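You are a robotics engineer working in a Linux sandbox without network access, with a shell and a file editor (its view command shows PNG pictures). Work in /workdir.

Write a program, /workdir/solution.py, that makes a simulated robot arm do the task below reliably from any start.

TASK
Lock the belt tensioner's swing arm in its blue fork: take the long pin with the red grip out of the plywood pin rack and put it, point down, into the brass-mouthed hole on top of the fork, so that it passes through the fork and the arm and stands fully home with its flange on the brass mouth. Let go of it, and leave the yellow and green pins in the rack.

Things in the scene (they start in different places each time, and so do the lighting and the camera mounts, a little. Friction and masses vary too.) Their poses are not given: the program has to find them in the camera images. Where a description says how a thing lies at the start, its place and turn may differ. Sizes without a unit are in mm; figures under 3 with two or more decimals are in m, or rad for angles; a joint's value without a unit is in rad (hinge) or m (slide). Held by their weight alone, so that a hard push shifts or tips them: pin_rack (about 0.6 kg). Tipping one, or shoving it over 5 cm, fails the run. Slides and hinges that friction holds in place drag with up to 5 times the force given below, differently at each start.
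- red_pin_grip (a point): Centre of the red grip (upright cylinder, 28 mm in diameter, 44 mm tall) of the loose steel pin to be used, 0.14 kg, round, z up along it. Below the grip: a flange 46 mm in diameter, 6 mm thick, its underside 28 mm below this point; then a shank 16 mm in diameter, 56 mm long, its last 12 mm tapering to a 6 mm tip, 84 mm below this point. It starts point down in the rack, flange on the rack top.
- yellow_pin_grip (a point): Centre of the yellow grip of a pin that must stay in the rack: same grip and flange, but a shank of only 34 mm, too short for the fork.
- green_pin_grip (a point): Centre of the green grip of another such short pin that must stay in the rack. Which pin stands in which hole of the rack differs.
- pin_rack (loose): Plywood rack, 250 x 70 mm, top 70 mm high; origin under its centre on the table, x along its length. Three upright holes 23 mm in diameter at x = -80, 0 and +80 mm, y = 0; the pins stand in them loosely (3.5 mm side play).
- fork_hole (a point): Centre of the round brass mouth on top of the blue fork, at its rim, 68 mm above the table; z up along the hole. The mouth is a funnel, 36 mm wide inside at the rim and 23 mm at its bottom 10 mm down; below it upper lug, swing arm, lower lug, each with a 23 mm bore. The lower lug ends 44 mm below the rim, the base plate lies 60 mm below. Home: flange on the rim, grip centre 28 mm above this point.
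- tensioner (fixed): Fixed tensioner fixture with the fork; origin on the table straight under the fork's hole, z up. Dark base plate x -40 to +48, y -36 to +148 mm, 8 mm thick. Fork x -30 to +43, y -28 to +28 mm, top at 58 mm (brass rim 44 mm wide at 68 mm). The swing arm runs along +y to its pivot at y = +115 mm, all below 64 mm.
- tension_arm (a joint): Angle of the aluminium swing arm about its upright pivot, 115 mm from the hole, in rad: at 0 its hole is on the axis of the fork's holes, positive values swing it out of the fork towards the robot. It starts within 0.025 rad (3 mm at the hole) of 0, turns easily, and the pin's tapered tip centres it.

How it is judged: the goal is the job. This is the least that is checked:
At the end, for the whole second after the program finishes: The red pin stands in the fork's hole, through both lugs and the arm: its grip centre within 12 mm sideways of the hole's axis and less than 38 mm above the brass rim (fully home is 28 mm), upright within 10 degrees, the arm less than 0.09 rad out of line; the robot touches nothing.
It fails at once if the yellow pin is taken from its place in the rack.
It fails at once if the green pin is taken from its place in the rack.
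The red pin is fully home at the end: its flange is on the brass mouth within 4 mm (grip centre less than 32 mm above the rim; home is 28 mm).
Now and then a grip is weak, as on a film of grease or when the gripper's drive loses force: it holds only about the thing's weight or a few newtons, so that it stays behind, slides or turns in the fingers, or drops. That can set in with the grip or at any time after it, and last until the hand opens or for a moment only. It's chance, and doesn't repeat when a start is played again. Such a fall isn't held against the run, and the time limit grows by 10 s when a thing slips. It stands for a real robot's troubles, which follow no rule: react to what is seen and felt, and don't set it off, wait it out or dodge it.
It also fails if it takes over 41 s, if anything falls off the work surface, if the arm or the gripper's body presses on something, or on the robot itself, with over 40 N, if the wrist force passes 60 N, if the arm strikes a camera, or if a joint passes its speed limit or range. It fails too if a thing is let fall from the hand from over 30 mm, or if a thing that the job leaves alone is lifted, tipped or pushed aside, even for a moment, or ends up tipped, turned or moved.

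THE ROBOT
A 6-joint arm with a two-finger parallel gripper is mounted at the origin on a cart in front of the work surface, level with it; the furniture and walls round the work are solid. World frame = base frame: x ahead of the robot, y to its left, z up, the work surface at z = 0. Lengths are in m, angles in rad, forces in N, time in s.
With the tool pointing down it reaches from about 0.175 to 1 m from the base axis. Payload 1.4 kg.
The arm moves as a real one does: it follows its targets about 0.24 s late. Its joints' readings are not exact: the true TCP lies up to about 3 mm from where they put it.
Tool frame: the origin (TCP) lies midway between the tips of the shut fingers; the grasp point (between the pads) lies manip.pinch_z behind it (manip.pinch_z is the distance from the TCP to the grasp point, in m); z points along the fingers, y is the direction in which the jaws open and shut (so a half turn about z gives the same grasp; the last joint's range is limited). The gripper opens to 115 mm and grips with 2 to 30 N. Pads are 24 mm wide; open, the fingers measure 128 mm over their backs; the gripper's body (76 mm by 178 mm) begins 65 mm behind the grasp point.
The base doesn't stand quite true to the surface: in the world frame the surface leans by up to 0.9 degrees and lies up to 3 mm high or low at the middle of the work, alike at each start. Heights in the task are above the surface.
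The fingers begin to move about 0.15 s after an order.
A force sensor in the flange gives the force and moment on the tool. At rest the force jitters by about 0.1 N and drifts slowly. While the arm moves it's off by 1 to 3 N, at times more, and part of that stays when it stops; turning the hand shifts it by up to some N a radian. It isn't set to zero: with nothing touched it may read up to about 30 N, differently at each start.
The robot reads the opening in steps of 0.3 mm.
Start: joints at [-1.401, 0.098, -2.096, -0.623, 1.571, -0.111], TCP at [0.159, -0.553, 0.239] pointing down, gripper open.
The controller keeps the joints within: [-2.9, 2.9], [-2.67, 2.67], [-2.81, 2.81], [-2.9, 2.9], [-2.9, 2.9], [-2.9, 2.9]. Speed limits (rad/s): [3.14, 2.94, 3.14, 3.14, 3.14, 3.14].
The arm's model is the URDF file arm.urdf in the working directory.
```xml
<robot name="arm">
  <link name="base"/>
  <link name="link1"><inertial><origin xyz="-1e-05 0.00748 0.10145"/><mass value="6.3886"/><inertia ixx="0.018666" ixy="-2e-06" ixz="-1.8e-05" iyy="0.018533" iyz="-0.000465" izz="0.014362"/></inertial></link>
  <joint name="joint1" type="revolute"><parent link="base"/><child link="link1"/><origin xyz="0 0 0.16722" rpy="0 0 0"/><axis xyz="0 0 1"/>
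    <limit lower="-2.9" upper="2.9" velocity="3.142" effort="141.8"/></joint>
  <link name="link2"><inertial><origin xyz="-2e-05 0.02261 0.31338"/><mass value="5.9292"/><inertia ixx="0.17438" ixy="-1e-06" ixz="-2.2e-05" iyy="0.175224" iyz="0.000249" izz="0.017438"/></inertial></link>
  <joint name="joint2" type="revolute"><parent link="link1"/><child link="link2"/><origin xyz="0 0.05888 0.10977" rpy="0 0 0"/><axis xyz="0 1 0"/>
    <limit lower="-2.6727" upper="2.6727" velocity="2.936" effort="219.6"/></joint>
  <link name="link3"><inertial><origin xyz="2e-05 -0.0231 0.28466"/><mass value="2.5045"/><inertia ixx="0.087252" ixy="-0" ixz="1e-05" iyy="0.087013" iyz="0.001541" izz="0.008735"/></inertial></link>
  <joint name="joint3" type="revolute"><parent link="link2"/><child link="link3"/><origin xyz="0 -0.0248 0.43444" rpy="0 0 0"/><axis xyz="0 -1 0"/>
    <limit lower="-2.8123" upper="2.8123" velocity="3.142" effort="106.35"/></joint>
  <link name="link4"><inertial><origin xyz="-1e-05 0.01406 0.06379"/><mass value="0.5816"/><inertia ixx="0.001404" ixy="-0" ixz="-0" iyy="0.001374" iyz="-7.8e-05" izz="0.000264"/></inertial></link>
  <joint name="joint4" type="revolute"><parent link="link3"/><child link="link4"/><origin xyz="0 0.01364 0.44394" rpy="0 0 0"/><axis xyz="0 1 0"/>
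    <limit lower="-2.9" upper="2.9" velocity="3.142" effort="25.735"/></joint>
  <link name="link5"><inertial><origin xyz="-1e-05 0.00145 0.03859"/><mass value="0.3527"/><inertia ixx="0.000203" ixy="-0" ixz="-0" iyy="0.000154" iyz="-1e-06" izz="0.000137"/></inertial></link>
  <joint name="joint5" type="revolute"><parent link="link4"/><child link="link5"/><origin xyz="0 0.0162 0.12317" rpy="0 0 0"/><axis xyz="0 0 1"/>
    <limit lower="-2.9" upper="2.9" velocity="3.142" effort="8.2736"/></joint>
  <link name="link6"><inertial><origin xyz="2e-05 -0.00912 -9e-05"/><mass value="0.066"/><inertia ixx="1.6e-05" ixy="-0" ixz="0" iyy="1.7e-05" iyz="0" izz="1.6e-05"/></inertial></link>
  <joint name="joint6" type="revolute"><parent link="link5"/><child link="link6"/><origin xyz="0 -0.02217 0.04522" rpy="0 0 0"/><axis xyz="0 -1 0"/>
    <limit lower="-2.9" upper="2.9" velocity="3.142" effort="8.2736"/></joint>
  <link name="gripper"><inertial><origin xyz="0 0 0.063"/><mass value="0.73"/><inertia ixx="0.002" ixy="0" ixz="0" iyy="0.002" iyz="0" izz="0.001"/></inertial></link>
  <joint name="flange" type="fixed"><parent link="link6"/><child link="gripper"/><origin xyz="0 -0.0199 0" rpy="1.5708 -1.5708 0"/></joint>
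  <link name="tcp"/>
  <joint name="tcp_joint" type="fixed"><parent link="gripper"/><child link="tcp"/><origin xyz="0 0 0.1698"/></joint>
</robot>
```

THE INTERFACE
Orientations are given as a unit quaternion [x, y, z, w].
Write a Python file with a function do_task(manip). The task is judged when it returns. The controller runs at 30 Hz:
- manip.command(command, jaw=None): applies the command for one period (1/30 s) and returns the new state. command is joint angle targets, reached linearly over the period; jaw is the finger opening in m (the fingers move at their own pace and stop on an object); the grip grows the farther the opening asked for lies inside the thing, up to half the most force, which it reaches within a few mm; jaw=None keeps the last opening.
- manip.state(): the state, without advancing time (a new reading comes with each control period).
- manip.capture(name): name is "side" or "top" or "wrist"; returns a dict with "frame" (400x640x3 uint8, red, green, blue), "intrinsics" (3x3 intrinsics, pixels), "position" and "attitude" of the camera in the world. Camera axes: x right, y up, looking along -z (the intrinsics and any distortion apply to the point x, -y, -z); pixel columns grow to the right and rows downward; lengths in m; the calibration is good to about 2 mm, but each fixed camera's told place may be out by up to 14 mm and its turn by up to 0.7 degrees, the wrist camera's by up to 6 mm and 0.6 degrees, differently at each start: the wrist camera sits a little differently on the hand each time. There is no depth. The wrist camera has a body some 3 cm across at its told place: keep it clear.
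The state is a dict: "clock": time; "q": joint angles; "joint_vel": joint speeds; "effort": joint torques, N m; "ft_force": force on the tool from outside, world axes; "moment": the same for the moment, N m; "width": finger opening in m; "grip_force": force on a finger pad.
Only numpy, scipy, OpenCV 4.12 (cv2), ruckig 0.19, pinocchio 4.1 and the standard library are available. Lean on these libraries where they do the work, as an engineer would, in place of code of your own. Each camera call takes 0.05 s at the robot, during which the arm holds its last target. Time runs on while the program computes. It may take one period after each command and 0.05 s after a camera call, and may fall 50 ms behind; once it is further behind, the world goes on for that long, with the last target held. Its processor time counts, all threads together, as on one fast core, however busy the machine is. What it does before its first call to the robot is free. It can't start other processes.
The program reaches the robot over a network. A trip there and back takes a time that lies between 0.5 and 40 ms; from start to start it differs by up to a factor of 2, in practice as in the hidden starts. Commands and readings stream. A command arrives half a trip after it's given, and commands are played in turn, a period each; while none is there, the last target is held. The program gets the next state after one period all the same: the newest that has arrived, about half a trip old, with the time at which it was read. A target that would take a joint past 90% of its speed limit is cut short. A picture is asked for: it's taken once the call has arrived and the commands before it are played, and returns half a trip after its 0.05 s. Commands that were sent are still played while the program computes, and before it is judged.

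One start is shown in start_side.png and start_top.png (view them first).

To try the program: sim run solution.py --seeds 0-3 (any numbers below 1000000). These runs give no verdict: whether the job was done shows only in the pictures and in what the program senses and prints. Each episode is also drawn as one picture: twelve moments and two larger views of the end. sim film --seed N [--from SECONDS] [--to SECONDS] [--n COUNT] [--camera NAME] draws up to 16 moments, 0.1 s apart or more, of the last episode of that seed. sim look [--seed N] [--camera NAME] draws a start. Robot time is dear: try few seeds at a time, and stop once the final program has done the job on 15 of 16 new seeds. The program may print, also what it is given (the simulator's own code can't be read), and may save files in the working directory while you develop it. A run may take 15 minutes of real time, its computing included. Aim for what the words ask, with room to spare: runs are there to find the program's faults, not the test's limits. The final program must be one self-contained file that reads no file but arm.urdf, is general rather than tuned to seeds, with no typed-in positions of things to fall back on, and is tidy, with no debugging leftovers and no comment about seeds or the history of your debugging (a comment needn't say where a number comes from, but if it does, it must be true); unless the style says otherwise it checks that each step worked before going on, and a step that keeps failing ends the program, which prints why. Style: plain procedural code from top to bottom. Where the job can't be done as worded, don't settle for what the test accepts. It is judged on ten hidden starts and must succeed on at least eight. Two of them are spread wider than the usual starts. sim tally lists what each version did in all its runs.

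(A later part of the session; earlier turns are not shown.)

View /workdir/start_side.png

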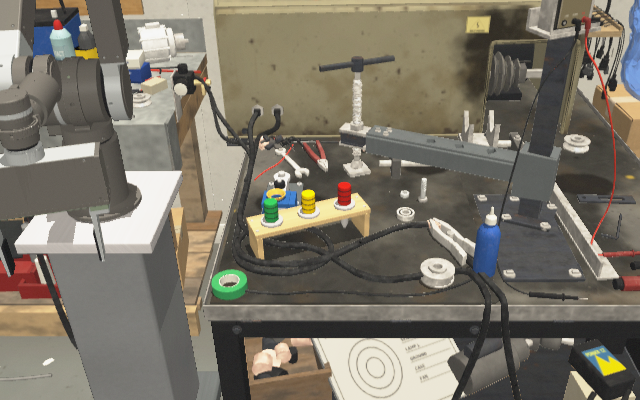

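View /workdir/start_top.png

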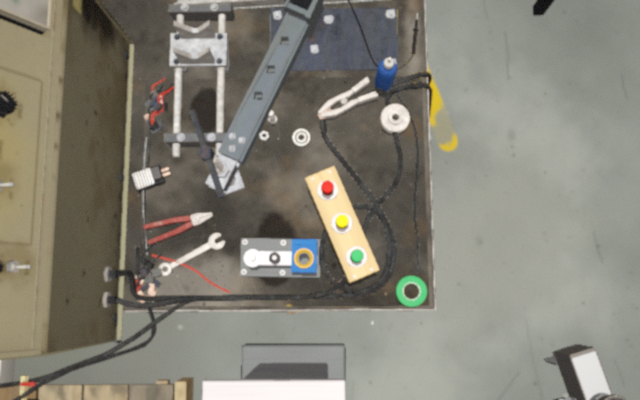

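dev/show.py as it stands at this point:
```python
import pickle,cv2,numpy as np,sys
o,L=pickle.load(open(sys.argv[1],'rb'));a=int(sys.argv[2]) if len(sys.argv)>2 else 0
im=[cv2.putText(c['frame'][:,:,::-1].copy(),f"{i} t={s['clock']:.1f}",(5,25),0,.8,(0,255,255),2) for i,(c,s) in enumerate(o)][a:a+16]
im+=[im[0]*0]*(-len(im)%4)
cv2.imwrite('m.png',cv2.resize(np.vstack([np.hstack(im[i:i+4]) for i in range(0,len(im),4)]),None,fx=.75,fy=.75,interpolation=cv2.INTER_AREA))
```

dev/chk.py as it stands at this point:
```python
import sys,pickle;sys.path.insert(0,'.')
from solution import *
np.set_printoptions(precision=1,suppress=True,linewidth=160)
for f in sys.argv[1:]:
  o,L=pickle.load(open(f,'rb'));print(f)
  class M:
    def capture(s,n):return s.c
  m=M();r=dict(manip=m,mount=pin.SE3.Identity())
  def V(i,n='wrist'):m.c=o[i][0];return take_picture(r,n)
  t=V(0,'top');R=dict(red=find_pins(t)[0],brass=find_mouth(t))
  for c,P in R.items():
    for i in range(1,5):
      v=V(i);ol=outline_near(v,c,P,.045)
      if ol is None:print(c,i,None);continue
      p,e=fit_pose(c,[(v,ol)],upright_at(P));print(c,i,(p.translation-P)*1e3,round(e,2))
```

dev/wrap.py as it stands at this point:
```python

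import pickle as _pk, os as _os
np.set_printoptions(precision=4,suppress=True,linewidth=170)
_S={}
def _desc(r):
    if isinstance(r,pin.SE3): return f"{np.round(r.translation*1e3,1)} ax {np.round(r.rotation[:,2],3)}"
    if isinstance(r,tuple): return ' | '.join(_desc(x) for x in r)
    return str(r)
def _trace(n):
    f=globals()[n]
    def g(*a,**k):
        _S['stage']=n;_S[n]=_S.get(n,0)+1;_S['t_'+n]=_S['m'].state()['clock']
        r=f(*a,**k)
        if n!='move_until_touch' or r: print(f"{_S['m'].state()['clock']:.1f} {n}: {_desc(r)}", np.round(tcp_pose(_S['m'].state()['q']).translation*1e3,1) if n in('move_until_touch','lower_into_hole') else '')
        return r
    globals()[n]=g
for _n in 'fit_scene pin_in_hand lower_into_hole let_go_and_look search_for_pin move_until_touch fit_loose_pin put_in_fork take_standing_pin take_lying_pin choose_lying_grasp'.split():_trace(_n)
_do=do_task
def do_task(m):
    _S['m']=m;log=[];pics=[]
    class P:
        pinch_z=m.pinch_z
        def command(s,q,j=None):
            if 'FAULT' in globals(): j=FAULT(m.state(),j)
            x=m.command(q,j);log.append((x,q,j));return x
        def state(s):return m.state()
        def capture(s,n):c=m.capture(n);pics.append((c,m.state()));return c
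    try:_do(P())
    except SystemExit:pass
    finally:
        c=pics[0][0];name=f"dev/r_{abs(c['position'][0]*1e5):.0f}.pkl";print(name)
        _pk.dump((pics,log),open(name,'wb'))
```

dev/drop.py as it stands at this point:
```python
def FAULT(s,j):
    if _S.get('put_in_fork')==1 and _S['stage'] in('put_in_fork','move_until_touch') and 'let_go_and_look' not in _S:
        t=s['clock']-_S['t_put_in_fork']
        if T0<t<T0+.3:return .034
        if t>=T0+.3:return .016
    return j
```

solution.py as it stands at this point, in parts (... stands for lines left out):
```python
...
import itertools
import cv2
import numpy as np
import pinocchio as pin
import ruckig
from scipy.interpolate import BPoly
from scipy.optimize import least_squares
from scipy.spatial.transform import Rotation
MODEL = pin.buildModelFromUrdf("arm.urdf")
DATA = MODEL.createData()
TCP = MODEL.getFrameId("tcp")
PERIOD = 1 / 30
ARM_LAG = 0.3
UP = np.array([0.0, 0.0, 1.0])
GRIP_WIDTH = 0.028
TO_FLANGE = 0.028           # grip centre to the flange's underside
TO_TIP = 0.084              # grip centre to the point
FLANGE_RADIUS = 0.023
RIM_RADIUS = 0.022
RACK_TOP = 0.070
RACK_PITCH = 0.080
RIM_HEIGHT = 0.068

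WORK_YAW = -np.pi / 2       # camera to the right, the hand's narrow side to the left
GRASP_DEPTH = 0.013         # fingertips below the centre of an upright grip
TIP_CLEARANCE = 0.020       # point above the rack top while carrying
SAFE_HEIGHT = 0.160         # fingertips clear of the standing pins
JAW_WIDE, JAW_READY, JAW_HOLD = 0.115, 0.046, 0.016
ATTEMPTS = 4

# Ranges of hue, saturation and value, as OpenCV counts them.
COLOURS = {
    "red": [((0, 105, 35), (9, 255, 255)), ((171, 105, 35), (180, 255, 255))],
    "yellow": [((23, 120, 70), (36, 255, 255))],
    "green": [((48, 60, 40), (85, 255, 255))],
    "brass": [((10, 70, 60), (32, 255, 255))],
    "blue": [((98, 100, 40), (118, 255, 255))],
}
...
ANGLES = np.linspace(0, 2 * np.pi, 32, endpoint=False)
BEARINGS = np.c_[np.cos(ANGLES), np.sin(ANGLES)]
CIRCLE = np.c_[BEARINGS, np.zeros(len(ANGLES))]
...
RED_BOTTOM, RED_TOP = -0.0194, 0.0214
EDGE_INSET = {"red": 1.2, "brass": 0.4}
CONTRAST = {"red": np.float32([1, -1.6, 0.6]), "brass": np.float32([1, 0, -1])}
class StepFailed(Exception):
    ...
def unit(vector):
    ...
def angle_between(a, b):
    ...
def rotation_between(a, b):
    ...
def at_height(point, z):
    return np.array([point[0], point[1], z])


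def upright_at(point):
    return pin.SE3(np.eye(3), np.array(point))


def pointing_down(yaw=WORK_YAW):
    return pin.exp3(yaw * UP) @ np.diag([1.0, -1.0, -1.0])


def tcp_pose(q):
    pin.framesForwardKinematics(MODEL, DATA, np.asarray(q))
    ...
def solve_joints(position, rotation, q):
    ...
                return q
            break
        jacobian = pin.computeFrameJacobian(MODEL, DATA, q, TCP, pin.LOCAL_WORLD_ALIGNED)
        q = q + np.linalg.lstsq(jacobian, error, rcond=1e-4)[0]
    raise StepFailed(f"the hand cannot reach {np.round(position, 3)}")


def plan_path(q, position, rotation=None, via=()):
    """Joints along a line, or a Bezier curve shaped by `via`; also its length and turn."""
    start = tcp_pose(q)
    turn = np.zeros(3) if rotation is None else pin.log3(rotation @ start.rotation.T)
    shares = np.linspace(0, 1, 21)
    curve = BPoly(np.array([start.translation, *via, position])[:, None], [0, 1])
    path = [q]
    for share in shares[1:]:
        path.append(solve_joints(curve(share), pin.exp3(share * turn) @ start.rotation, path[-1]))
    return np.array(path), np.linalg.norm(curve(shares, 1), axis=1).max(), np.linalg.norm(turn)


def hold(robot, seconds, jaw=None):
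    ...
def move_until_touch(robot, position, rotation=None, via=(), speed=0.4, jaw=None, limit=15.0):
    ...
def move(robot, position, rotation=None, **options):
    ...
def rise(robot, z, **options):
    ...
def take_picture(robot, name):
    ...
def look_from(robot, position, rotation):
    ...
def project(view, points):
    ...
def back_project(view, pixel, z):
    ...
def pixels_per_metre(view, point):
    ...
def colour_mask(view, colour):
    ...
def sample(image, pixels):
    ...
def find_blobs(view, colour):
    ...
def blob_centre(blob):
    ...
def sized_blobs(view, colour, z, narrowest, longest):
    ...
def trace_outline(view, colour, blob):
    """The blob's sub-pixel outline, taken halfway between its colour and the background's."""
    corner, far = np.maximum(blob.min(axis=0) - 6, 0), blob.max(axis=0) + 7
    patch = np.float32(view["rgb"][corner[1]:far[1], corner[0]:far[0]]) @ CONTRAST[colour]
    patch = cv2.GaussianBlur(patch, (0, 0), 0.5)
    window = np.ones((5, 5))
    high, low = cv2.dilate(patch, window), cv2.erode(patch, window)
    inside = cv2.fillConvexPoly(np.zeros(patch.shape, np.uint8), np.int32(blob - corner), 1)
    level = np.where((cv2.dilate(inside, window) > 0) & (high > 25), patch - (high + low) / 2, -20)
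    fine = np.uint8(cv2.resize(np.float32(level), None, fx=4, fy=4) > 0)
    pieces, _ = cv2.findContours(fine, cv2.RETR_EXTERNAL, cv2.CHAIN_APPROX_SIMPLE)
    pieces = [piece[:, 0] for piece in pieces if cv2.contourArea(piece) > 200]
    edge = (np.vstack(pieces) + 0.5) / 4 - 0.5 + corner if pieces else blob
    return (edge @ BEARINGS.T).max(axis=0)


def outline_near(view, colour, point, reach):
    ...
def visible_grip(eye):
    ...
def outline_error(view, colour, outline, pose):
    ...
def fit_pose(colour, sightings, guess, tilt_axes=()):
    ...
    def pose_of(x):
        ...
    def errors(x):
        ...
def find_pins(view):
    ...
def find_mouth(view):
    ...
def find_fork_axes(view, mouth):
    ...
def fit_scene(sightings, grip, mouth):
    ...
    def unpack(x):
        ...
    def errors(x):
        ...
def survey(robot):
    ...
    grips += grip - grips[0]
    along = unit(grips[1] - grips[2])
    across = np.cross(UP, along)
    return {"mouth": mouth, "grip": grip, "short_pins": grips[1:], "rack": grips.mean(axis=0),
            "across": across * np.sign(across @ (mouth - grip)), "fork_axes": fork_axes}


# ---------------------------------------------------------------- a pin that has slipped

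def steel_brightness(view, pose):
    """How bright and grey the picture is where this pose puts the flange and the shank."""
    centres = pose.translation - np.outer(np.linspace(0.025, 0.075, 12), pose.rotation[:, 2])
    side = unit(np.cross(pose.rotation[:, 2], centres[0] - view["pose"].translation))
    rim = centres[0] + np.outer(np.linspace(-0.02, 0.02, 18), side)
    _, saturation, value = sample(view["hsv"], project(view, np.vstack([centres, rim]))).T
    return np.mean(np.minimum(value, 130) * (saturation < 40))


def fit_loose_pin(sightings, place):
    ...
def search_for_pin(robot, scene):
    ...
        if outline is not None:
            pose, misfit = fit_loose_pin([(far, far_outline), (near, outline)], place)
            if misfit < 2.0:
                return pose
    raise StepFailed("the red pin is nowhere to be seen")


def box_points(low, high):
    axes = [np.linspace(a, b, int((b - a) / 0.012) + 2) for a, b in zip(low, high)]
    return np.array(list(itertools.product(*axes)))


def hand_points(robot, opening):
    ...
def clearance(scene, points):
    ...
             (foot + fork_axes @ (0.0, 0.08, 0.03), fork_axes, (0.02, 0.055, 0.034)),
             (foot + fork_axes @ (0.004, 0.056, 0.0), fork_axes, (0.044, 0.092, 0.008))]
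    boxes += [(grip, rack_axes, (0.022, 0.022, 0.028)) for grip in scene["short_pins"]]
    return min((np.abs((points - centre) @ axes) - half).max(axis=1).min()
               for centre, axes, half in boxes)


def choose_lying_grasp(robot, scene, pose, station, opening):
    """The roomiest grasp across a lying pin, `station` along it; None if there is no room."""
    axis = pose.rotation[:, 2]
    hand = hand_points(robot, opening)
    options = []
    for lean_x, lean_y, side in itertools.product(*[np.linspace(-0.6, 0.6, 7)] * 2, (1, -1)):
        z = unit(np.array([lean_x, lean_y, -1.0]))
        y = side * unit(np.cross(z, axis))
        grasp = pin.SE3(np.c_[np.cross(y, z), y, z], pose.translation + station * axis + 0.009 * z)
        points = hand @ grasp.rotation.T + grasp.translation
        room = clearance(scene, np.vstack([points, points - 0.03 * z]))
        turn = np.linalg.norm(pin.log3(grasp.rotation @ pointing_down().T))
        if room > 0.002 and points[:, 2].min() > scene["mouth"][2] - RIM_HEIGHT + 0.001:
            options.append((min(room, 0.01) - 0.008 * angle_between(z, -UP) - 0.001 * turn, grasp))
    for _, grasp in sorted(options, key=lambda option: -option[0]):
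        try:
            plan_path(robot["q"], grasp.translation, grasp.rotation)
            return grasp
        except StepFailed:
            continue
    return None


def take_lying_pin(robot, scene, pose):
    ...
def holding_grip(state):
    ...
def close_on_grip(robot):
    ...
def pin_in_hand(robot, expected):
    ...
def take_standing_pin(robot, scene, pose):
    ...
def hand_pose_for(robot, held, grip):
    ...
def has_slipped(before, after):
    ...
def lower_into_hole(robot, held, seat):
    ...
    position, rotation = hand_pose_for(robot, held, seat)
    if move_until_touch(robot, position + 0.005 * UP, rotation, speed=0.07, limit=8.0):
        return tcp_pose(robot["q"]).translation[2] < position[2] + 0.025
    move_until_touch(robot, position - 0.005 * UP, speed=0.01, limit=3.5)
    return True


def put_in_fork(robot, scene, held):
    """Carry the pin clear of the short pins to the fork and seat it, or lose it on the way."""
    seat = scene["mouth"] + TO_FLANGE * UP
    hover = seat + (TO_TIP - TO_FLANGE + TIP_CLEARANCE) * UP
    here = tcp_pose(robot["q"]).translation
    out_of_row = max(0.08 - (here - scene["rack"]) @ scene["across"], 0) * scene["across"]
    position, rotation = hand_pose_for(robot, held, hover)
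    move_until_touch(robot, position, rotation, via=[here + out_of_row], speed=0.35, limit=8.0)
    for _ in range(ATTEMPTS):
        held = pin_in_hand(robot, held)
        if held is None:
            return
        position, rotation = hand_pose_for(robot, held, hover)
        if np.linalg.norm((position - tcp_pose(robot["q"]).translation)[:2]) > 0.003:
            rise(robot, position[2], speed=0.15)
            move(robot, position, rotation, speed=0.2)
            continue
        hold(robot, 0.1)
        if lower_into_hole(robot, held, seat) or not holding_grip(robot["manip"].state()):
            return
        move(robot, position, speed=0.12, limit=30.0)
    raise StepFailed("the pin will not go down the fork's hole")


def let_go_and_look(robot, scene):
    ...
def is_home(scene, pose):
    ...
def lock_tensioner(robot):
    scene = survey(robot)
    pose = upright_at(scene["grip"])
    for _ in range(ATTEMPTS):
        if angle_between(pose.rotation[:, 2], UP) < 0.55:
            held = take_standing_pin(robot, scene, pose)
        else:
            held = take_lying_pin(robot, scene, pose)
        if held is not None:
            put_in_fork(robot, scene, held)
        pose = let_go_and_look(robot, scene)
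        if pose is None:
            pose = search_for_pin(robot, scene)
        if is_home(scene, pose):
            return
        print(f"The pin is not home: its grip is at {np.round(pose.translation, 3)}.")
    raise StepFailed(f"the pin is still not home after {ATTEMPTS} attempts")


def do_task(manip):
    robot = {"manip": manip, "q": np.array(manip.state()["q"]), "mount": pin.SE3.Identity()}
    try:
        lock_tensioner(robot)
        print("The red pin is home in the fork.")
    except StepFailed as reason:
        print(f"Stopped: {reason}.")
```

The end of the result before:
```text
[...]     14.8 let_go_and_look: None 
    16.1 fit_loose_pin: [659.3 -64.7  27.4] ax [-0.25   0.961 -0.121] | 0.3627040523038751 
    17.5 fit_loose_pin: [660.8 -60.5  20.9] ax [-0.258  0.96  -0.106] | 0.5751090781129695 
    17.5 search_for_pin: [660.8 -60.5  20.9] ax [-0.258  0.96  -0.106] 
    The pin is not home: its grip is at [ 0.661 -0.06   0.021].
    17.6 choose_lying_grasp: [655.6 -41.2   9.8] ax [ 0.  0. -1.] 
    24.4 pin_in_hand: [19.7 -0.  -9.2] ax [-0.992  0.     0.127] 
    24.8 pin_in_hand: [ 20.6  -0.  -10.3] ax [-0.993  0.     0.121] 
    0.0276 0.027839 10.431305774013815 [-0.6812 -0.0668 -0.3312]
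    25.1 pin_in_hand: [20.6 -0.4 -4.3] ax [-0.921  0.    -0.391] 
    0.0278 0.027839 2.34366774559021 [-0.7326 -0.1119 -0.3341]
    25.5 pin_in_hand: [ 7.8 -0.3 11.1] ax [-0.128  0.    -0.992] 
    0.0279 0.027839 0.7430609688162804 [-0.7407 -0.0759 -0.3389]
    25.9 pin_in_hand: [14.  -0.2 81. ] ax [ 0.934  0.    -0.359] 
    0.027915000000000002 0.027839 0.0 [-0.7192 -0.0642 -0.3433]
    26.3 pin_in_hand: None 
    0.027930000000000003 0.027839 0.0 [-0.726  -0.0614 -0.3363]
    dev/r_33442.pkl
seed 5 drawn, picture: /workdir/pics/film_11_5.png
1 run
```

```bash
cd /workdir; python - <<'E'
s=open('solution.py').read()
head=s[:s.index("# ---------------------------------------------------------------- a pin that has slipped")]
search=s[s.index("def steel_brightness"):s.index("def box_points")]
geom=s[s.index("def box_points"):s.index("def choose_lying_grasp")]
head=head.replace('''ATTEMPTS = 4
''','''JAW_STIFFNESS = 55e3        # N of grip per m of opening asked for inside the thing, at most
ATTEMPTS = 4
''')
head=head.replace('''def plan_path(q,''','''def curve_through(*controls):
    return BPoly(np.array(controls)[:, None], [0, 1])


def plan_path(q,''').replace("curve = BPoly(np.array([start.translation, *via, position])[:, None], [0, 1])","curve = curve_through(start.translation, *via, position)")
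head=head.replace('''def pointing_down(''','''def tilt_of(pose):
    return angle_between(pose.rotation[:, 2], UP)


def pointing_down(''')
hand='''# ---------------------------------------------------------------- the pin in the hand

def holding_grip(state):
    return abs(state["width"] - GRIP_WIDTH) < 0.004


def pin_in_hand(robot, expected):
    """The pin's pose in the tool frame, or None if the hand no longer has it."""
    view = dict(take_picture(robot, "wrist"), pose=robot["camera"])
    state = robot["manip"].state()
    if not holding_grip(state) or state["grip_force"] <= 0:
        return None
    outline = outline_near(view, "red", expected.translation, 0.045)
    if outline is None:
        raise StepFailed("the fingers hold something, but the wrist camera does not show the pin")
    # The pads keep the pin in the tool's x-z plane, so it can only have turned about y.
    starts = [pin.SE3(pin.exp3(np.array([0, np.pi + swing, 0])), expected.translation)
              for swing in (0.0, -0.7, 0.7, -1.5, 1.5)]
    held, _ = min((fit_pose("red", [(view, outline)], start, (1,)) for start in starts),
                  key=lambda fit: fit[1])
    if angle_between(held.rotation[:, 2], -UP) < 0.08:
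        # So small a swing is within the fit's error, and the place fits better without it.
        held, _ = fit_pose("red", [(view, outline)], starts[0])
    return held


def hand_pose_for(held, grip):
    """The position and rotation of the hand that hold the pin upright with its grip at a place."""
    rotation = rotation_between(pointing_down() @ held.rotation[:, 2], UP) @ pointing_down()
    return grip - rotation @ held.translation, rotation


def above_hole(seat):
    """Where the grip is with the point just clear of the hole in which it would be at `seat`."""
    return seat + (TO_TIP - TO_FLANGE + TIP_CLEARANCE) * UP


def lower_into_hole(robot, held, seat):
    """Lower the pin until its flange rests on the hole's mouth; False if it is blocked."""
    position, rotation = hand_pose_for(held, seat)
    if move_until_touch(robot, position + 0.006 * UP, rotation, speed=0.06, limit=8.0):
        return tcp_pose(robot["q"]).translation[2] < position[2] + 0.025
    move_until_touch(robot, position - 0.005 * UP, speed=0.01, limit=3.5)
    return True


def set_into_hole(robot, held, seat):
    """Line the pin up by sight and put it in; returns once it is down or has left the hand."""
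    for _ in range(ATTEMPTS + 1):
        held = pin_in_hand(robot, held)
        if held is None:
            return
        position, rotation = hand_pose_for(held, above_hole(seat))
        hand = tcp_pose(robot["q"])
        point = hand.act(held.act(-TO_TIP * UP))
        if np.linalg.norm((point - seat)[:2]) > 0.004 or tilt_of(hand * held) > 0.1:
            rise(robot, position[2], speed=0.15)
            move(robot, position, rotation, speed=0.2)
        elif lower_into_hole(robot, held, seat):
            return
        else:
            rise(robot, position[2], speed=0.12)
    raise StepFailed("the pin will not go down the hole")


def take_standing_pin(robot, scene, pose):
    """Draw the pin out of the hole it stands in; returns its pose in the hand, or None."""
    axis = pose.rotation[:, 2] if tilt_of(pose) > 0.08 else UP
    rotation = rotation_between(UP, axis) @ pointing_down()
    grasp = pin.SE3(rotation, pose.translation - GRASP_DEPTH * axis)
    move(robot, pose.translation + 0.04 * axis, rotation, jaw=JAW_READY)
    move(robot, grasp.translation + 0.03 * axis, speed=0.1, limit=8.0)
    move_until_touch(robot, grasp.translation, speed=0.06, limit=6.0)
    if not holding_grip(hold(robot, 0.55, JAW_HOLD)):
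        return None
    expected = tcp_pose(robot["q"]).actInv(pose)
    lift = max(above_hole(scene["grip"])[2] - pose.translation[2], 0.02)
    move(robot, grasp.translation + lift * axis, speed=0.14, limit=25.0)
    held = pin_in_hand(robot, expected)
    if held is None:
        return None
    slid = held.translation[2] - expected.translation[2]
    if tilt_of(pose) < 0.08 and (slid > 0.006 or robot["manip"].state()["grip_force"] < 6):
        print("The grip is weak: setting the pin back to take it anew.")
        set_into_hole(robot, held, pose.translation)
        return None
    return held


def carry_to_fork(robot, scene, held):
    """Swing the pin out of the row of short pins and over the fork, or pass above them."""
    position, rotation = hand_pose_for(held, above_hole(scene["mouth"] + TO_FLANGE * UP))
    if tcp_pose(robot["q"]).translation[2] < position[2] - 0.008:
        rise(robot, position[2], speed=0.2)
    here = tcp_pose(robot["q"]).translation
    via = here + max(0.08 - (here - scene["rack"]) @ scene["across"], 0) * scene["across"]
    route = curve_through(here, via, position)(np.linspace(0, 1, 30))
    if np.linalg.norm((route[:, None] - scene["short_pins"])[..., :2], axis=2).min() > 0.045:
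        move_until_touch(robot, position, rotation, via=[via], speed=0.35, limit=10.0)
    else:
        rise(robot, position[2] + 0.05, speed=0.2)
        move(robot, position + 0.05 * UP, rotation)
        move_until_touch(robot, position, speed=0.1, limit=8.0)


def let_go_and_look(robot, scene):
    """Open, draw back, and return the pin's pose if it stands in the fork or in the rack."""
    hold(robot, 0.5, JAW_READY)
    hand = tcp_pose(robot["q"])
    views = [take_picture(robot, "wrist")]
    back = max(SAFE_HEIGHT - hand.translation[2], 0.04)
    move(robot, hand.translation - back * hand.rotation[:, 2], speed=0.2, limit=30.0)
    hold(robot, 0.2)
    views.append(take_picture(robot, "wrist"))
    for place in (scene["mouth"] + TO_FLANGE * UP, scene["grip"]):
        sightings = [(view, outline_near(view, "red", place, 0.025)) for view in views]
        if all(outline is not None for _, outline in sightings):
            pose, misfit = fit_pose("red", sightings, upright_at(place))
            if misfit < 1.2 and np.linalg.norm(pose.translation - place) < 0.012:
                return pose
    return None


# ---------------------------------------------------------------- a pin that has fallen

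'''
lying='''def grasp_across(pose, station, approach, side=1):
    """The hand's pose for taking a lying pin from the side, `station` along its axis."""
    axis = pose.rotation[:, 2]
    y = side * unit(np.cross(approach, axis))
    return pin.SE3(np.c_[np.cross(y, approach), y, approach],
                   pose.translation + station * axis + 0.009 * approach)


def placed(pose, points):
    return points @ pose.rotation.T + pose.translation


def choose_lying_grasp(robot, scene, pose, station, opening):
    """The roomiest grasp across a lying pin with the hand nearly upright; None if none fits."""
    hand = hand_points(robot, opening)
    swept = np.vstack([hand, hand - 0.03 * UP])
    options = []
    for lean_x, lean_y, side in itertools.product(*[np.linspace(-0.6, 0.6, 7)] * 2, (1, -1)):
        grasp = grasp_across(pose, station, unit(np.array([lean_x, lean_y, -1.0])), side)
        points = placed(grasp, swept)
        room = clearance(scene, points)
        lean = angle_between(grasp.rotation[:, 2], -UP)
        turn = np.linalg.norm(pin.log3(grasp.rotation @ pointing_down().T))
        if room > 0.002 and points[:, 2].min() > scene["mouth"][2] - RIM_HEIGHT:
            options.append((min(room, 0.01) - 0.008 * lean - 0.001 * turn, grasp))
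    for _, grasp in sorted(options, key=lambda option: -option[0]):
        try:
            plan_path(robot["q"], grasp.translation, grasp.rotation)
            return grasp
        except StepFailed:
            continue
    return None


def reach_down_and_close(robot, grasp, opening):
    """Feel the way down to a lying pin and close on it; returns the state after closing."""
    approach = grasp.rotation[:, 2]
    back = max(0.14 - grasp.translation[2], 0.08) / -approach[2]
    move(robot, grasp.translation - back * approach, grasp.rotation, jaw=opening)
    move(robot, grasp.translation - 0.06 * approach, speed=0.12, limit=8.0)
    move_until_touch(robot, grasp.translation, speed=0.035, limit=5.0)
    return hold(robot, 0.5, opening - 0.02)


def draw_pin_clear(robot, scene, pose):
    """Take a pin whose grip is hemmed in by its shank, and lay it where there is more room."""
    grasp = choose_lying_grasp(robot, scene, pose, SHANK_STATION, SHANK_OPENING)
    if grasp is None:
        raise StepFailed("the pin has fallen where the fingers have no room to take it")
    if reach_down_and_close(robot, grasp, SHANK_OPENING)["width"] < 0.012:
        return
    hand = tcp_pose(robot["q"])
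    body = placed(pose, box_points((-0.014, -0.014, -TO_TIP), (0.014, 0.014, RED_TOP)))
    moving = np.vstack([body, placed(hand, hand_points(robot, SHANK_OPENING))]) + 0.008 * UP
    next_hand = placed(grasp_across(pose, END_STATION, -UP), hand_points(robot, END_OPENING))

    def merit(shift):
        on_the_way = min(clearance(scene, moving + share * shift) for share in (0.25, 0.5, 1))
        return (min(on_the_way, 0.003) * 4 + min(clearance(scene, next_hand + shift), 0.012)
                - 0.03 * np.linalg.norm(shift))

    shift = max(np.vstack([reach * CIRCLE[::2] for reach in (0.025, 0.05, 0.08)]), key=merit)
    move(robot, hand.translation + 0.008 * UP, speed=0.05)
    move_until_touch(robot, hand.translation + 0.008 * UP + shift, speed=0.06, limit=6.0)
    floor = scene["mouth"][2] - RIM_HEIGHT
    move_until_touch(robot, at_height(tcp_pose(robot["q"]).translation, floor + 0.008),
                     speed=0.03, limit=3.5)
    hold(robot, 0.3, SHANK_OPENING)
    move(robot, tcp_pose(robot["q"]).act(-0.09 * UP), speed=0.2, limit=30.0)


def let_pin_swing_down(robot, held):
    """Ease the grip until the pin's weight turns it point down; its pose in the hand, or None."""
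    state = robot["manip"].state()
    jaw = state["width"] - 0.0006
    for force in np.linspace(2.8, 1.4, 10):
        state = hold(robot, 0.35, jaw)
        held = pin_in_hand(robot, held)
        if held is None:
            return None
        if angle_between(held.rotation[:, 2], -UP) < 0.4:
            break
        jaw += (state["grip_force"] - force) / JAW_STIFFNESS
    hold(robot, 0.35, JAW_HOLD)
    held = pin_in_hand(robot, held)
    if held is not None and angle_between(held.rotation[:, 2], -UP) > 0.8:
        raise StepFailed("the pin does not swing point down in the fingers")
    return held


def take_lying_pin(robot, scene, pose):
    """Pick a fallen pin up by its top end; returns its pose in the hand, or None."""
    if tilt_of(pose) > 2.5:
        raise StepFailed("the pin has landed on its head")
    lowest = scene["mouth"][2] - RIM_HEIGHT + 0.018
    pose = pin.SE3(pose.rotation, at_height(pose.translation, max(pose.translation[2], lowest)))
    grasp = choose_lying_grasp(robot, scene, pose, END_STATION, END_OPENING)
    if grasp is None:
        draw_pin_clear(robot, scene, pose)
        return None
    if not holding_grip(reach_down_and_close(robot, grasp, END_OPENING)):
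        return None
    approach = grasp.rotation[:, 2]
    move(robot, grasp.translation + 0.105 * approach / approach[2], speed=0.15)
    if angle_between(approach, -UP) > 0.01:
        move(robot, tcp_pose(robot["q"]).translation, rotation_between(approach, -UP) @ grasp.rotation)
    return let_pin_swing_down(robot, grasp.actInv(pose))


# ---------------------------------------------------------------- the job

def is_home(scene, pose):
    offset = pose.translation - scene["mouth"] - TO_FLANGE * UP
    return np.linalg.norm(offset[:2]) < 0.007 and abs(offset[2]) < 0.004 and tilt_of(pose) < 0.12


def lock_tensioner(robot):
    scene = survey(robot)
    pose = upright_at(scene["grip"])
    for _ in range(ATTEMPTS):
        if tilt_of(pose) < 0.55:
            held = take_standing_pin(robot, scene, pose)
        else:
            held = take_lying_pin(robot, scene, pose)
        if held is not None:
            carry_to_fork(robot, scene, held)
            set_into_hole(robot, held, scene["mouth"] + TO_FLANGE * UP)
        pose = let_go_and_look(robot, scene)
        if pose is None:
            pose = search_for_pin(robot, scene)
        if is_home(scene, pose):
            return
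        print(f"The pin is not home: its grip is at {np.round(pose.translation, 3)}.")
    raise StepFailed(f"the pin is still not home after {ATTEMPTS} attempts")


'''
head=head.replace('''JAW_STIFFNESS =''','''END_STATION, END_OPENING = 0.019, 0.036         # taking a lying pin by the end of its grip
SHANK_STATION, SHANK_OPENING = -0.052, 0.024    # taking it by its shank
JAW_STIFFNESS =''')
open('solution.py','w').write(head+hand+search+geom+lying+s[s.index("def do_task"):])
w=open('dev/wrap.py').read()
w=w.replace("put_in_fork","carry_to_fork draw_pin_clear let_pin_swing_down").replace(" take_standing_pin take_lying_pin","").replace("if n in('move_until_touch','lower_into_hole') else ''","if n in('move_until_touch','lower_into_hole') else round(_S['m'].state()['grip_force'],1) if n=='pin_in_hand' else ''")
open('dev/wrap.py','w').write(w)
open('dev/drop.py','w').write('''def FAULT(s,j):
    if _S.get('carry_to_fork')==1 and 'let_go_and_look' not in _S:
        t=s['clock']-_S['t_carry_to_fork']
        if T0<t<T0+.3:return .034
        if t>=T0+.3:return .016
    return j
''')
E
(cat solution.py dev/wrap.py dev/drop.py; echo T0=.3) > probe.py && sim run probe.py --seeds 1;  sim run probe.py --seeds 5
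```

```text
seed 1: ran (35.03 s, 0.37 s of it while the program computed)
  peaks (forces smoothed over 0.04 s; joint_speed as a share of its limit): {'wrist_N': 7.52, 'joint_speed': 0.58}
  printed:
    7.0 fit_scene: [ 0.565  -0.2452  0.0988] | [ 0.4667 -0.1191  0.0685] | [ 3.1  3.  -1.3] ax [-0.002 -0.001  1.   ] 
    11.6 pin_in_hand: [  0.2  -0.2 -13.2] ax [ 0.  0. -1.] 15.0
    13.0 carry_to_fork: None 
    13.0 pin_in_hand: None 0.0
    14.7 let_go_and_look: None 
    15.9 fit_loose_pin: [ 529.4  349.9 -127.2] ax [-0.732 -0.566  0.38 ] | 0.9007897715446245 
    15.9 fit_loose_pin: [539.5 -99.7  22.4] ax [-0.188  0.975 -0.117] | 0.3419320030466374 
    17.2 fit_loose_pin: [539.7 -99.1  21.2] ax [-0.198  0.973 -0.115] | 0.34654464114389866 
    17.2 search_for_pin: [539.7 -99.1  21.2] ax [-0.198  0.973 -0.115] 
    The pin is not home: its grip is at [ 0.54  -0.099  0.021].
    17.3 choose_lying_grasp: [534.2 -80.6  10.2] ax [-0.196  0.    -0.981] 
    24.9 pin_in_hand: [ 27.5   1.3 -17. ] ax [-0.998  0.     0.064] 15.0
    25.3 pin_in_hand: [ 25.    1.  -13.4] ax [-1.     0.     0.014] 15.0
    25.7 pin_in_hand: [ 24.9   0.6 -12.4] ax [-1.     0.     0.019] 10.4
    26.1 pin_in_hand: [ 25.1   0.8 -12.8] ax [-1.     0.     0.018] 7.4
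    26.5 pin_in_hand: [ 24.9   0.6 -12.2] ax [-1.     0.     0.016] 5.6
    26.9 pin_in_hand: [ 41.9   5.8 -46.4] ax [ 0.195  0.    -0.981] 4.3
    27.3 pin_in_hand: [ 6.4 -0.1 10. ] ax [-0.087  0.    -0.996] 15.0
    27.3 let_pin_swing_down: [ 6.4 -0.1 10. ] ax [-0.087  0.    -0.996] 
    29.5 carry_to_fork: None 
    29.6 pin_in_hand: [ 6.6 -0.1  9.7] ax [-0.085  0.    -0.996] 15.0
    31.9 move_until_touch: True [ 467.6 -113.9  114. ]
    31.9 lower_into_hole: True [ 467.6 -113.9  114. ]
    33.7 let_go_and_look: [ 467.7 -117.8   98.2] ax [0. 0. 1.] 
    The red pin is home in the fork.
    dev/r_35343.pkl
seed 1 drawn, picture: /workdir/pics/film_12_1.png
1 run
seed 5: ran (33.66 s, 0.13 s of it while the program computed)
  peaks (forces smoothed over 0.04 s; joint_speed as a share of its limit): {'wrist_N': 11.65, 'joint_speed': 0.58}
  printed:
    6.8 fit_scene: [ 0.6869 -0.2069  0.0964] | [ 0.418  -0.1036  0.0677] | [-2.4 -3.   2.4] ax [0.001 0.001 1.   ] 
    11.4 pin_in_hand: [  1.5  -0.5 -15.5] ax [ 0.  0. -1.] 15.0
    14.8 carry_to_fork: None 
    14.9 pin_in_hand: None 0.0
    16.7 let_go_and_look: None 
    18.0 fit_loose_pin: [ 690.6 -210.5   95.3] ax [-0.014  0.005  1.   ] | 0.4935993327325607 
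    19.4 fit_loose_pin: [ 688.  -210.3  100.9] ax [-0.011 -0.017  1.   ] | 0.7382302429624619 
    19.4 search_for_pin: [ 688.  -210.3  100.9] ax [-0.011 -0.017  1.   ] 
    The pin is not home: its grip is at [ 0.688 -0.21   0.101].
    23.9 pin_in_hand: [ -1.2  -0.5 -11. ] ax [ 0.  0. -1.] 15.0
    27.4 carry_to_fork: None 
    27.4 pin_in_hand: [ -1.5  -0.4 -10.6] ax [ 0.  0. -1.] 15.0
    30.4 move_until_touch: True [ 418.7 -105.6   87.5]
    30.4 lower_into_hole: True [ 418.7 -105.6   87.5]
    32.3 let_go_and_look: [ 418.7 -103.4   97.7] ax [0. 0. 1.] 
    The red pin is home in the fork.
    dev/r_33442.pkl
seed 5 drawn, picture: /workdir/pics/film_13_5.png
1 run
```

```bash
cd /workdir; python dev/show.py dev/r_35343.pkl 9; cat > dev/chk3.py <<'E'
import sys,pickle;sys.path.insert(0,'.')
from solution import *
import solution
np.set_printoptions(precision=2,suppress=True,linewidth=160)
for f,mt in [('35343',pin.SE3(pin.exp3(np.array([.001,-.002,0])),np.array([3.1,3,-1.3])*1e-3)),('33442',pin.SE3(pin.exp3(np.array([-.001,.001,0])),np.array([-2.4,-3,2.4])*1e-3))]:
  o,L=pickle.load(open(f'dev/r_{f}.pkl','rb'))
  class M:
    def capture(s,n):return s.c
  m=M();r=dict(manip=m,mount=mt)
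  def V(i,n='wrist'):m.c=o[i][0];return take_picture(r,n)
  cam=tcp_pose(o[4][1]['q']).actInv(V(4)['pose'])
  for i in range(5,len(o)):
    if o[i][1]['grip_force']==0:continue
    v=dict(V(i),pose=cam);ol=outline_near(v,'red',np.zeros(3),.05)
    F=[fit_pose('red',[(v,ol)],pin.SE3(pin.exp3(np.array([0,np.pi+s,0])),np.zeros(3)),(1,)) for s in (0,-.7,.7,-1.5,1.5)]
    print(i,[(np.round(p.translation*1e3).tolist(),round(np.degrees(np.arctan2(p.rotation[0,2],-p.rotation[2,2]))),round(float(e),2)) for p,e in sorted(F,key=lambda f:f[1])[:3]])
E
python dev/chk3.py
```

View /workdir/m.png

```text
5 [([1.0, 0.0, -14.0], 1, 0.29), ([1.0, 0.0, -14.0], 1, 0.29), ([-8.0, -0.0, -8.0], 77, 2.65)]
11 [([28.0, 1.0, -17.0], -94, 1.69), ([28.0, 1.0, -17.0], -94, 1.69), ([23.0, 2.0, -27.0], 43, 2.85)]
12 [([25.0, 1.0, -13.0], -91, 1.76), ([25.0, 1.0, -13.0], -91, 1.76), ([10.0, 1.0, 4.0], 109, 2.66)]
13 [([25.0, 1.0, -12.0], -91, 1.37), ([25.0, 1.0, -12.0], -91, 1.37), ([10.0, 0.0, 5.0], 108, 2.51)]
14 [([25.0, 1.0, -13.0], -91, 1.47), ([25.0, 1.0, -13.0], -91, 1.47), ([10.0, 0.0, 5.0], 109, 2.55)]
15 [([25.0, 1.0, -12.0], -91, 1.28), ([25.0, 1.0, -12.0], -91, 1.28), ([10.0, -0.0, 5.0], 107, 2.45)]
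16 [([32.0, 6.0, -48.0], 150, 4.63), ([39.0, 6.0, -49.0], 26, 4.65), ([27.0, 6.0, -20.0], -54, 6.01)]
17 [([6.0, 0.0, 10.0], -5, 0.21), ([6.0, 0.0, 10.0], -5, 0.21), ([6.0, 0.0, 10.0], -5, 0.21)]
18 [([7.0, -0.0, 10.0], -5, 0.27), ([7.0, -0.0, 10.0], -5, 0.27), ([7.0, -0.0, 10.0], -5, 0.27)]
5 [([3.0, -0.0, -18.0], 3, 0.39), ([3.0, -0.0, -18.0], 3, 0.39), ([3.0, -0.0, -18.0], 3, 0.39)]
11 [([1.0, -0.0, -14.0], 3, 0.43), ([1.0, -0.0, -14.0], 3, 0.43), ([0.0, -0.0, -13.0], 2, 0.45)]
12 [([1.0, -0.0, -14.0], 3, 0.42), ([0.0, -0.0, -13.0], 3, 0.43), ([-6.0, -0.0, -12.0], 62, 2.25)]
```

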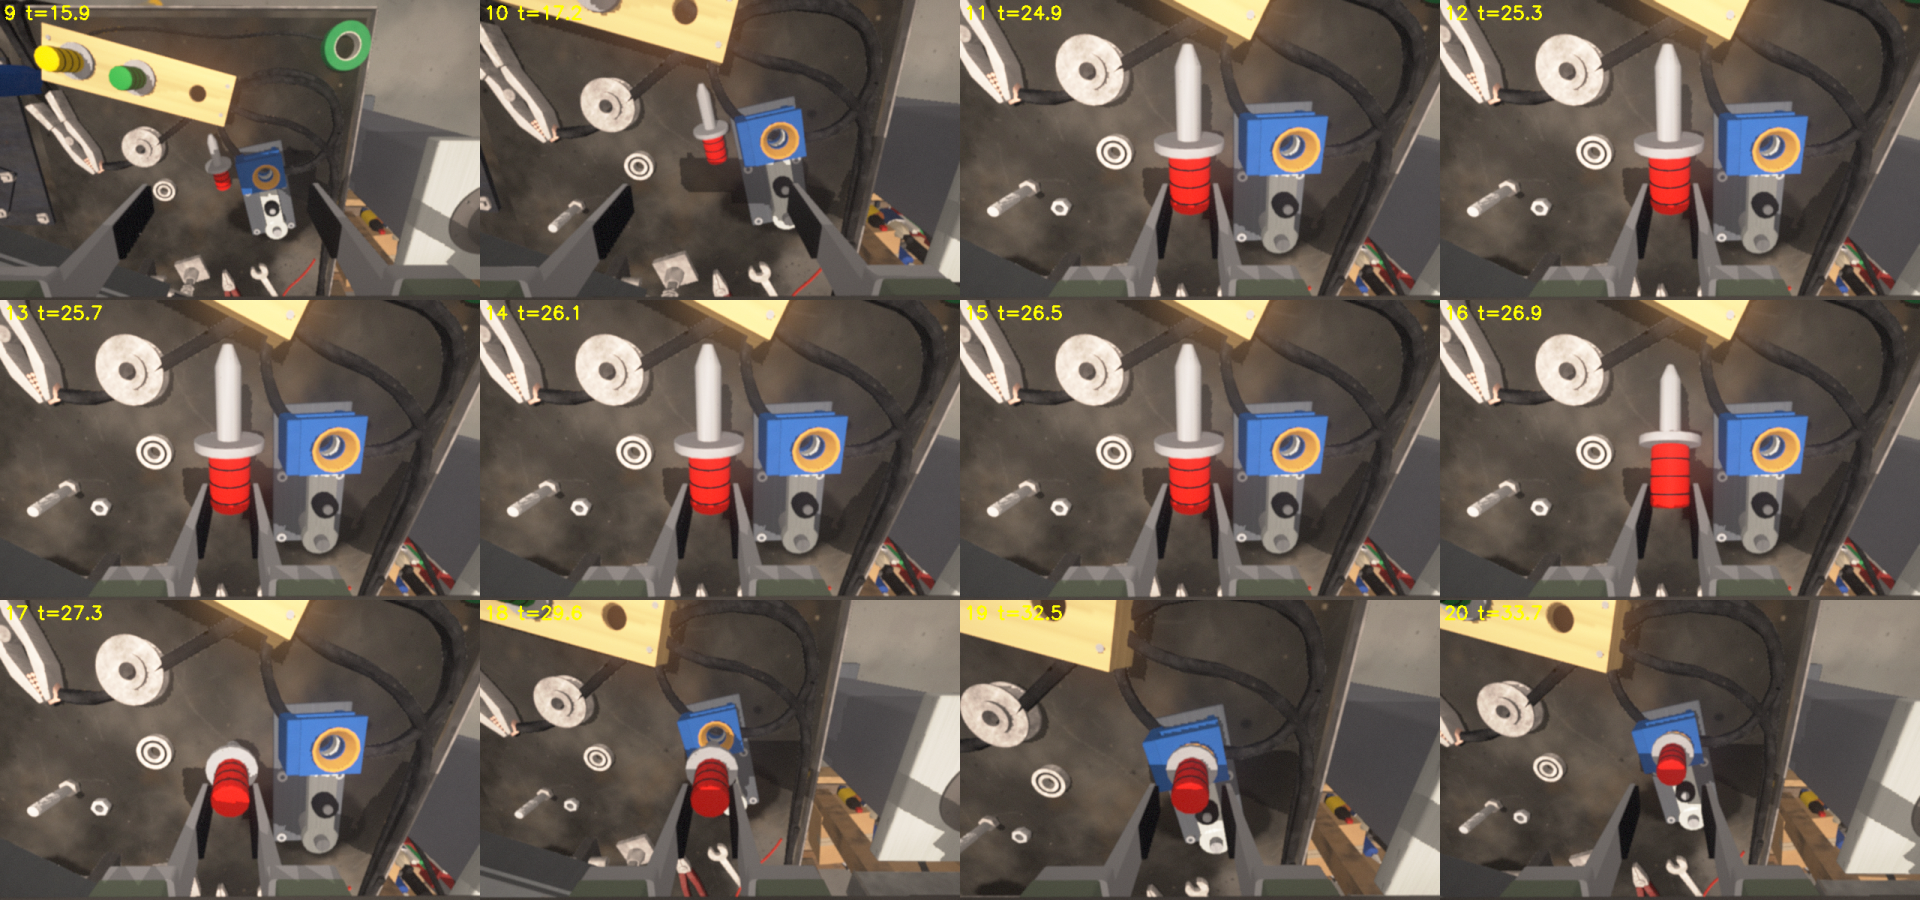

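```bash
cd /workdir; python - <<'E'
s=open('solution.py').read()
s=s.replace('''    level = np.where((cv2.dilate(inside, window) > 0) & (high > 25), patch - (high + low) / 2, -20)
''','''    # Glow round a bright part is faint and has no sharp edge.
    solid = (cv2.dilate(inside, window) > 0) & (high > 25) & ((high - low > 25) | (patch > 55))
    level = np.where(solid, patch - (high + low) / 2, -20)
''')
a=s.index("def pin_in_hand");b=s.index("def hand_pose_for")
s=s[:a]+'''def pin_in_hand(robot):
    """The pin's pose in the tool frame, or None if the hand no longer has it."""
    # The pads keep the pin in the tool's x-z plane, so it can only have swung about y.
    starts = [pin.SE3(pin.exp3(np.array([0, np.pi + swing, 0])), np.zeros(3))
              for swing in (0.0, -0.7, 0.7, -1.5, 1.5)]
    for _ in range(ATTEMPTS):
        view = dict(take_picture(robot, "wrist"), pose=robot["camera"])
        state = robot["manip"].state()
        if not holding_grip(state):
            return None
        outline = outline_near(view, "red", np.zeros(3), 0.05)
        if outline is not None:
            fits = [fit_pose("red", [(view, outline)], start, (1,)) for start in starts]
            held, misfit = min(fits, key=lambda fit: fit[1])
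            if swing_of(held) < 0.08:
                # So small a swing is within the fit's error; the place fits better without it.
                held, misfit = fit_pose("red", [(view, outline)], starts[0])
            if misfit < 2.0 and np.linalg.norm(held.translation) < 0.045:
                return held
        hold(robot, 0.2, JAW_HOLD)
    raise StepFailed("the fingers hold something, but the wrist camera does not show the pin")


def swing_of(held):
    """How far the pin has swung out of line with the fingers."""
    return angle_between(held.rotation[:, 2], -UP)


'''+s[b:]
s=s.replace("pin_in_hand(robot, held)","pin_in_hand(robot)").replace("pin_in_hand(robot, expected)","pin_in_hand(robot)")
s=s.replace("def set_into_hole(robot, held, seat)","def set_into_hole(robot, seat)").replace("set_into_hole(robot, held, ","set_into_hole(robot, ")
s=s.replace("angle_between(held.rotation[:, 2], -UP) < 0.4","swing_of(held) < 0.4").replace("angle_between(held.rotation[:, 2], -UP) > 0.8","swing_of(held) > 0.8")
s=s.replace("def let_pin_swing_down(robot, held)","def let_pin_swing_down(robot)").replace("let_pin_swing_down(robot, grasp.actInv(pose))","let_pin_swing_down(robot)")
s=s.replace('''    state = robot["manip"].state()
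    jaw = state["width"] - 0.0006
''','''    jaw = robot["manip"].state()["width"] - 0.0005
''')
s=s.replace('''        state = robot["manip"].state()
        if not holding_grip(state):''','''        if not holding_grip(robot["manip"].state()):''')
a=s.index("    via = here + max(");b=s.index("def let_go_and_look")
s=s[:a]+'''    for berth in (0.08, 0.13):
        via = here + max(berth - (here - scene["rack"]) @ scene["across"], 0) * scene["across"]
        route = curve_through(here, via, position)(np.linspace(0, 1, 30))
        if np.linalg.norm((route[:, None] - scene["short_pins"])[..., :2], axis=2).min() > 0.042:
            move_until_touch(robot, position, rotation, via=[via], speed=0.35, limit=10.0)
            return
    rise(robot, position[2] + 0.05, speed=0.2)
    move(robot, position + 0.05 * UP, rotation)
    move_until_touch(robot, position, speed=0.1, limit=8.0)


'''+s[b:]
open('solution.py','w').write(s)
E
python dev/chk3.py; python dev/chk.py dev/r_33442.pkl dev/r_34704.pkl dev/r_35343.pkl dev/r_36364.pkl
```

```text
5 [([1.0, 0.0, -14.0], 1, 0.29), ([1.0, 0.0, -14.0], 1, 0.29), ([-8.0, -0.0, -8.0], 77, 2.65)]
11 [([22.0, 0.0, -7.0], -88, 0.53), ([22.0, 0.0, -7.0], -88, 0.53), ([22.0, 0.0, -7.0], -88, 0.53)]
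12 [([22.0, 0.0, -7.0], -88, 0.53), ([22.0, 0.0, -7.0], -88, 0.53), ([22.0, 0.0, -7.0], -88, 0.53)]
13 [([22.0, -0.0, -7.0], -87, 0.54), ([22.0, -0.0, -7.0], -87, 0.54), ([22.0, -0.0, -7.0], -87, 0.54)]
14 [([22.0, 0.0, -7.0], -87, 0.51), ([22.0, 0.0, -7.0], -87, 0.51), ([22.0, 0.0, -7.0], -87, 0.51)]
15 [([22.0, 0.0, -7.0], -87, 0.54), ([22.0, 0.0, -7.0], -87, 0.54), ([22.0, 0.0, -7.0], -87, 0.54)]
16 [([20.0, -0.0, 0.0], -49, 0.87), ([20.0, -0.0, 0.0], -49, 0.87), ([20.0, -0.0, -1.0], -65, 0.97)]
17 [([6.0, 0.0, 10.0], -5, 0.21), ([6.0, 0.0, 10.0], -5, 0.21), ([6.0, 0.0, 10.0], -5, 0.21)]
18 [([7.0, -0.0, 10.0], -5, 0.27), ([7.0, -0.0, 10.0], -5, 0.27), ([7.0, -0.0, 10.0], -5, 0.27)]
5 [([3.0, -0.0, -18.0], 3, 0.39), ([3.0, -0.0, -18.0], 3, 0.39), ([3.0, -0.0, -18.0], 3, 0.39)]
11 [([1.0, -0.0, -14.0], 3, 0.43), ([1.0, -0.0, -14.0], 3, 0.43), ([0.0, -0.0, -13.0], 2, 0.45)]
12 [([1.0, -0.0, -14.0], 3, 0.42), ([0.0, -0.0, -13.0], 3, 0.43), ([-6.0, -0.0, -12.0], 62, 2.25)]
dev/r_33442.pkl
red 1 None
red 2 None
red 3 [11.7 -1.4 -6.9] 0.33
red 4 [ 8.3 -0.1 -6.9] 0.4
brass 1 [ 3.  -3.9 -0.4] 0.12
brass 2 [ 2.9 -3.1 -2.1] 0.16
brass 3 None
brass 4 [11.5 -7.6  5.7] 1.11
dev/r_34704.pkl
red 1 [-10.4   1.9  -3.4] 0.43
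red 2 [-10.9   1.5  -5.9] 0.79
red 3 [-12.9  -2.7  -0.4] 0.41
red 4 [-9.1  1.4  3.7] 0.54
brass 1 [-9.9  1.7  5.7] 0.15
brass 2 [-9.8  2.7  2.4] 0.18
brass 3 [-11.6  -3.3   1.9] 0.24
brass 4 [-9.4  1.3  2.1] 0.31
dev/r_35343.pkl
red 1 [ 17.5 -14.4   6.8] 0.29
red 2 None
red 3 [ 14.1 -14.    3.8] 0.25
red 4 [ 18.3 -16.5   6.1] 0.37
brass 1 [ 19.  -15.2   3.8] 0.12
brass 2 [ 18.8 -14.7   2.2] 0.17
brass 3 [ 14.  -14.1   4. ] 0.32
brass 4 [ 18.6 -15.2   2.4] 0.3
dev/r_36364.pkl
red 1 [-2.3  4.4  1.7] 0.33
red 2 [-3.3  4.4  2.1] 0.37
red 3 [-5.8  0.2  4.1] 0.23
red 4 [-4.1  3.7  5.7] 0.36
brass 1 [-4.8  3.6  5.5] 0.15
brass 2 [-5.8  4.7  2.5] 0.15
brass 3 [-5.5 -2.1  8. ] 0.29
brass 4 [-5.   2.   5.2] 0.34
```

```bash
cd /workdir; cat solution.py dev/wrap.py > probe.py && sim run probe.py --seeds 116-121 | grep -v drawn
```

```text
seed 116: ran (19.33 s, 0.05 s of it while the program computed)
  peaks (forces smoothed over 0.04 s; joint_speed as a share of its limit): {'wrist_N': 8.61, 'joint_speed': 0.59}
  printed:
    7.2 fit_scene: [ 0.5004 -0.2192  0.0984] | [ 0.5713 -0.111   0.0676] | [ 2.2 -3.  -1.1] ax [-0.001  0.008  1.   ] 
    11.8 pin_in_hand: [ 0.6  0.1 -9.8] ax [ 0.  0. -1.] 15.0
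    13.0 carry_to_fork: None 
    13.0 pin_in_hand: [ 0.6 -0.  -9.8] ax [ 0.  0. -1.] 15.0
    16.1 move_until_touch: True [ 572.5 -110.8   86.9]
    16.1 lower_into_hole: True [ 572.5 -110.8   86.9]
    18.0 let_go_and_look: [ 572.5 -110.7   95.6] ax [0. 0. 1.] 
    The red pin is home in the fork.
    dev/r_36007.pkl
seed 117: ran (19.44 s, 0.11 s of it while the program computed)
  peaks (forces smoothed over 0.04 s; joint_speed as a share of its limit): {'wrist_N': 9.02, 'joint_speed': 0.58}
  printed:
    7.0 fit_scene: [ 0.6343 -0.2225  0.097 ] | [ 0.5017 -0.1083  0.0674] | [-0.6 -2.   2.3] ax [0.003 0.004 1.   ] 
    11.7 pin_in_hand: [ -0.2  -0.2 -12.9] ax [ 0.  0. -1.] 15.0
    12.9 carry_to_fork: None 
    13.0 pin_in_hand: [ -0.2  -0.2 -12.8] ax [ 0.  0. -1.] 15.0
    16.2 move_until_touch: True [ 502.6 -108.9   82.7]
    16.2 lower_into_hole: True [ 502.6 -108.9   82.7]
    18.1 let_go_and_look: [ 502.4 -108.5   95.6] ax [0. 0. 1.] 
    The red pin is home in the fork.
    dev/r_36672.pkl
seed 118: ran (19.79 s)
  peaks (forces smoothed over 0.04 s; joint_speed as a share of its limit): {'wrist_N': 12.82, 'joint_speed': 0.58}
  printed:
    7.0 fit_scene: [ 0.6361 -0.2697  0.0978] | [ 0.4208 -0.0889  0.0677] | [ 1.3 -0.4  0.8] ax [ 0.001 -0.001  1.   ] 
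    11.5 pin_in_hand: [  0.4  -0.3 -13.3] ax [ 0.  0. -1.] 15.0
    13.5 carry_to_fork: None 
    13.6 pin_in_hand: [  0.5  -0.2 -13.6] ax [ 0.  0. -1.] 15.0
    16.6 move_until_touch: True [421.9 -88.9  83.8]
    16.6 lower_into_hole: True [421.9 -88.9  83.8]
    18.5 let_go_and_look: [421.7 -89.   97.2] ax [0. 0. 1.] 
    The red pin is home in the fork.
    dev/r_35225.pkl
seed 119: ran (18.98 s, 0.05 s of it while the program computed)
  peaks (forces smoothed over 0.04 s; joint_speed as a share of its limit): {'wrist_N': 9.08, 'joint_speed': 0.58}
  printed:
    7.1 fit_scene: [ 0.539  -0.1719  0.0988] | [ 0.4769 -0.0766  0.0688] | [-2.2  6.4 -1. ] ax [ 0.    -0.003  1.   ] 
    11.6 pin_in_hand: [  0.3  -0.2 -13.7] ax [ 0.  0. -1.] 15.0
    12.7 carry_to_fork: None 
    12.8 pin_in_hand: [  0.4  -0.2 -14. ] ax [ 0.  0. -1.] 15.0
    15.8 move_until_touch: True [477.9 -76.5  84.1]
    15.8 lower_into_hole: True [477.9 -76.5  84.1]
    17.7 let_go_and_look: [477.6 -76.5  97.8] ax [0. 0. 1.] 
    The red pin is home in the fork.
    dev/r_33844.pkl
seed 120: ran (19.07 s, 0.05 s of it while the program computed)
  peaks (forces smoothed over 0.04 s; joint_speed as a share of its limit): {'wrist_N': 8.42, 'joint_speed': 0.59}
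  printed:
    7.1 fit_scene: [ 0.4396 -0.1935  0.0982] | [ 0.5127 -0.0976  0.0677] | [2.  0.7 0.2] ax [-0.002  0.007  1.   ] 
    11.7 pin_in_hand: [  0.7   0.2 -14.5] ax [ 0.  0. -1.] 15.0
    12.8 carry_to_fork: None 
    12.8 pin_in_hand: [  0.5   0.  -14.1] ax [ 0.  0. -1.] 15.0
    15.9 move_until_touch: True [513.7 -97.4  82.6]
    15.9 lower_into_hole: True [513.7 -97.4  82.6]
    17.8 let_go_and_look: [513.4 -97.6  96.2] ax [0. 0. 1.] 
    The red pin is home in the fork.
    dev/r_35351.pkl
seed 121: ran (19.11 s, 0.05 s of it while the program computed)
  peaks (forces smoothed over 0.04 s; joint_speed as a share of its limit): {'wrist_N': 10.91, 'joint_speed': 0.58}
  printed:
    7.0 fit_scene: [ 0.505  -0.1968  0.099 ] | [ 0.4308 -0.0856  0.0687] | [-4.3 -1.5 -3.7] ax [0.    0.006 1.   ] 
    11.6 pin_in_hand: [  0.8  -0.2 -14.2] ax [ 0.  0. -1.] 15.0
    12.8 carry_to_fork: None 
    12.9 pin_in_hand: [  0.7  -0.3 -14.1] ax [ 0.  0. -1.] 15.0
    15.9 move_until_touch: True [431.7 -85.3  84.4]
    15.9 lower_into_hole: True [431.7 -85.3  84.4]
    17.8 let_go_and_look: [431.4 -85.5  97.9] ax [0. 0. 1.] 
    The red pin is home in the fork.
    dev/r_31524.pkl
6 run
```

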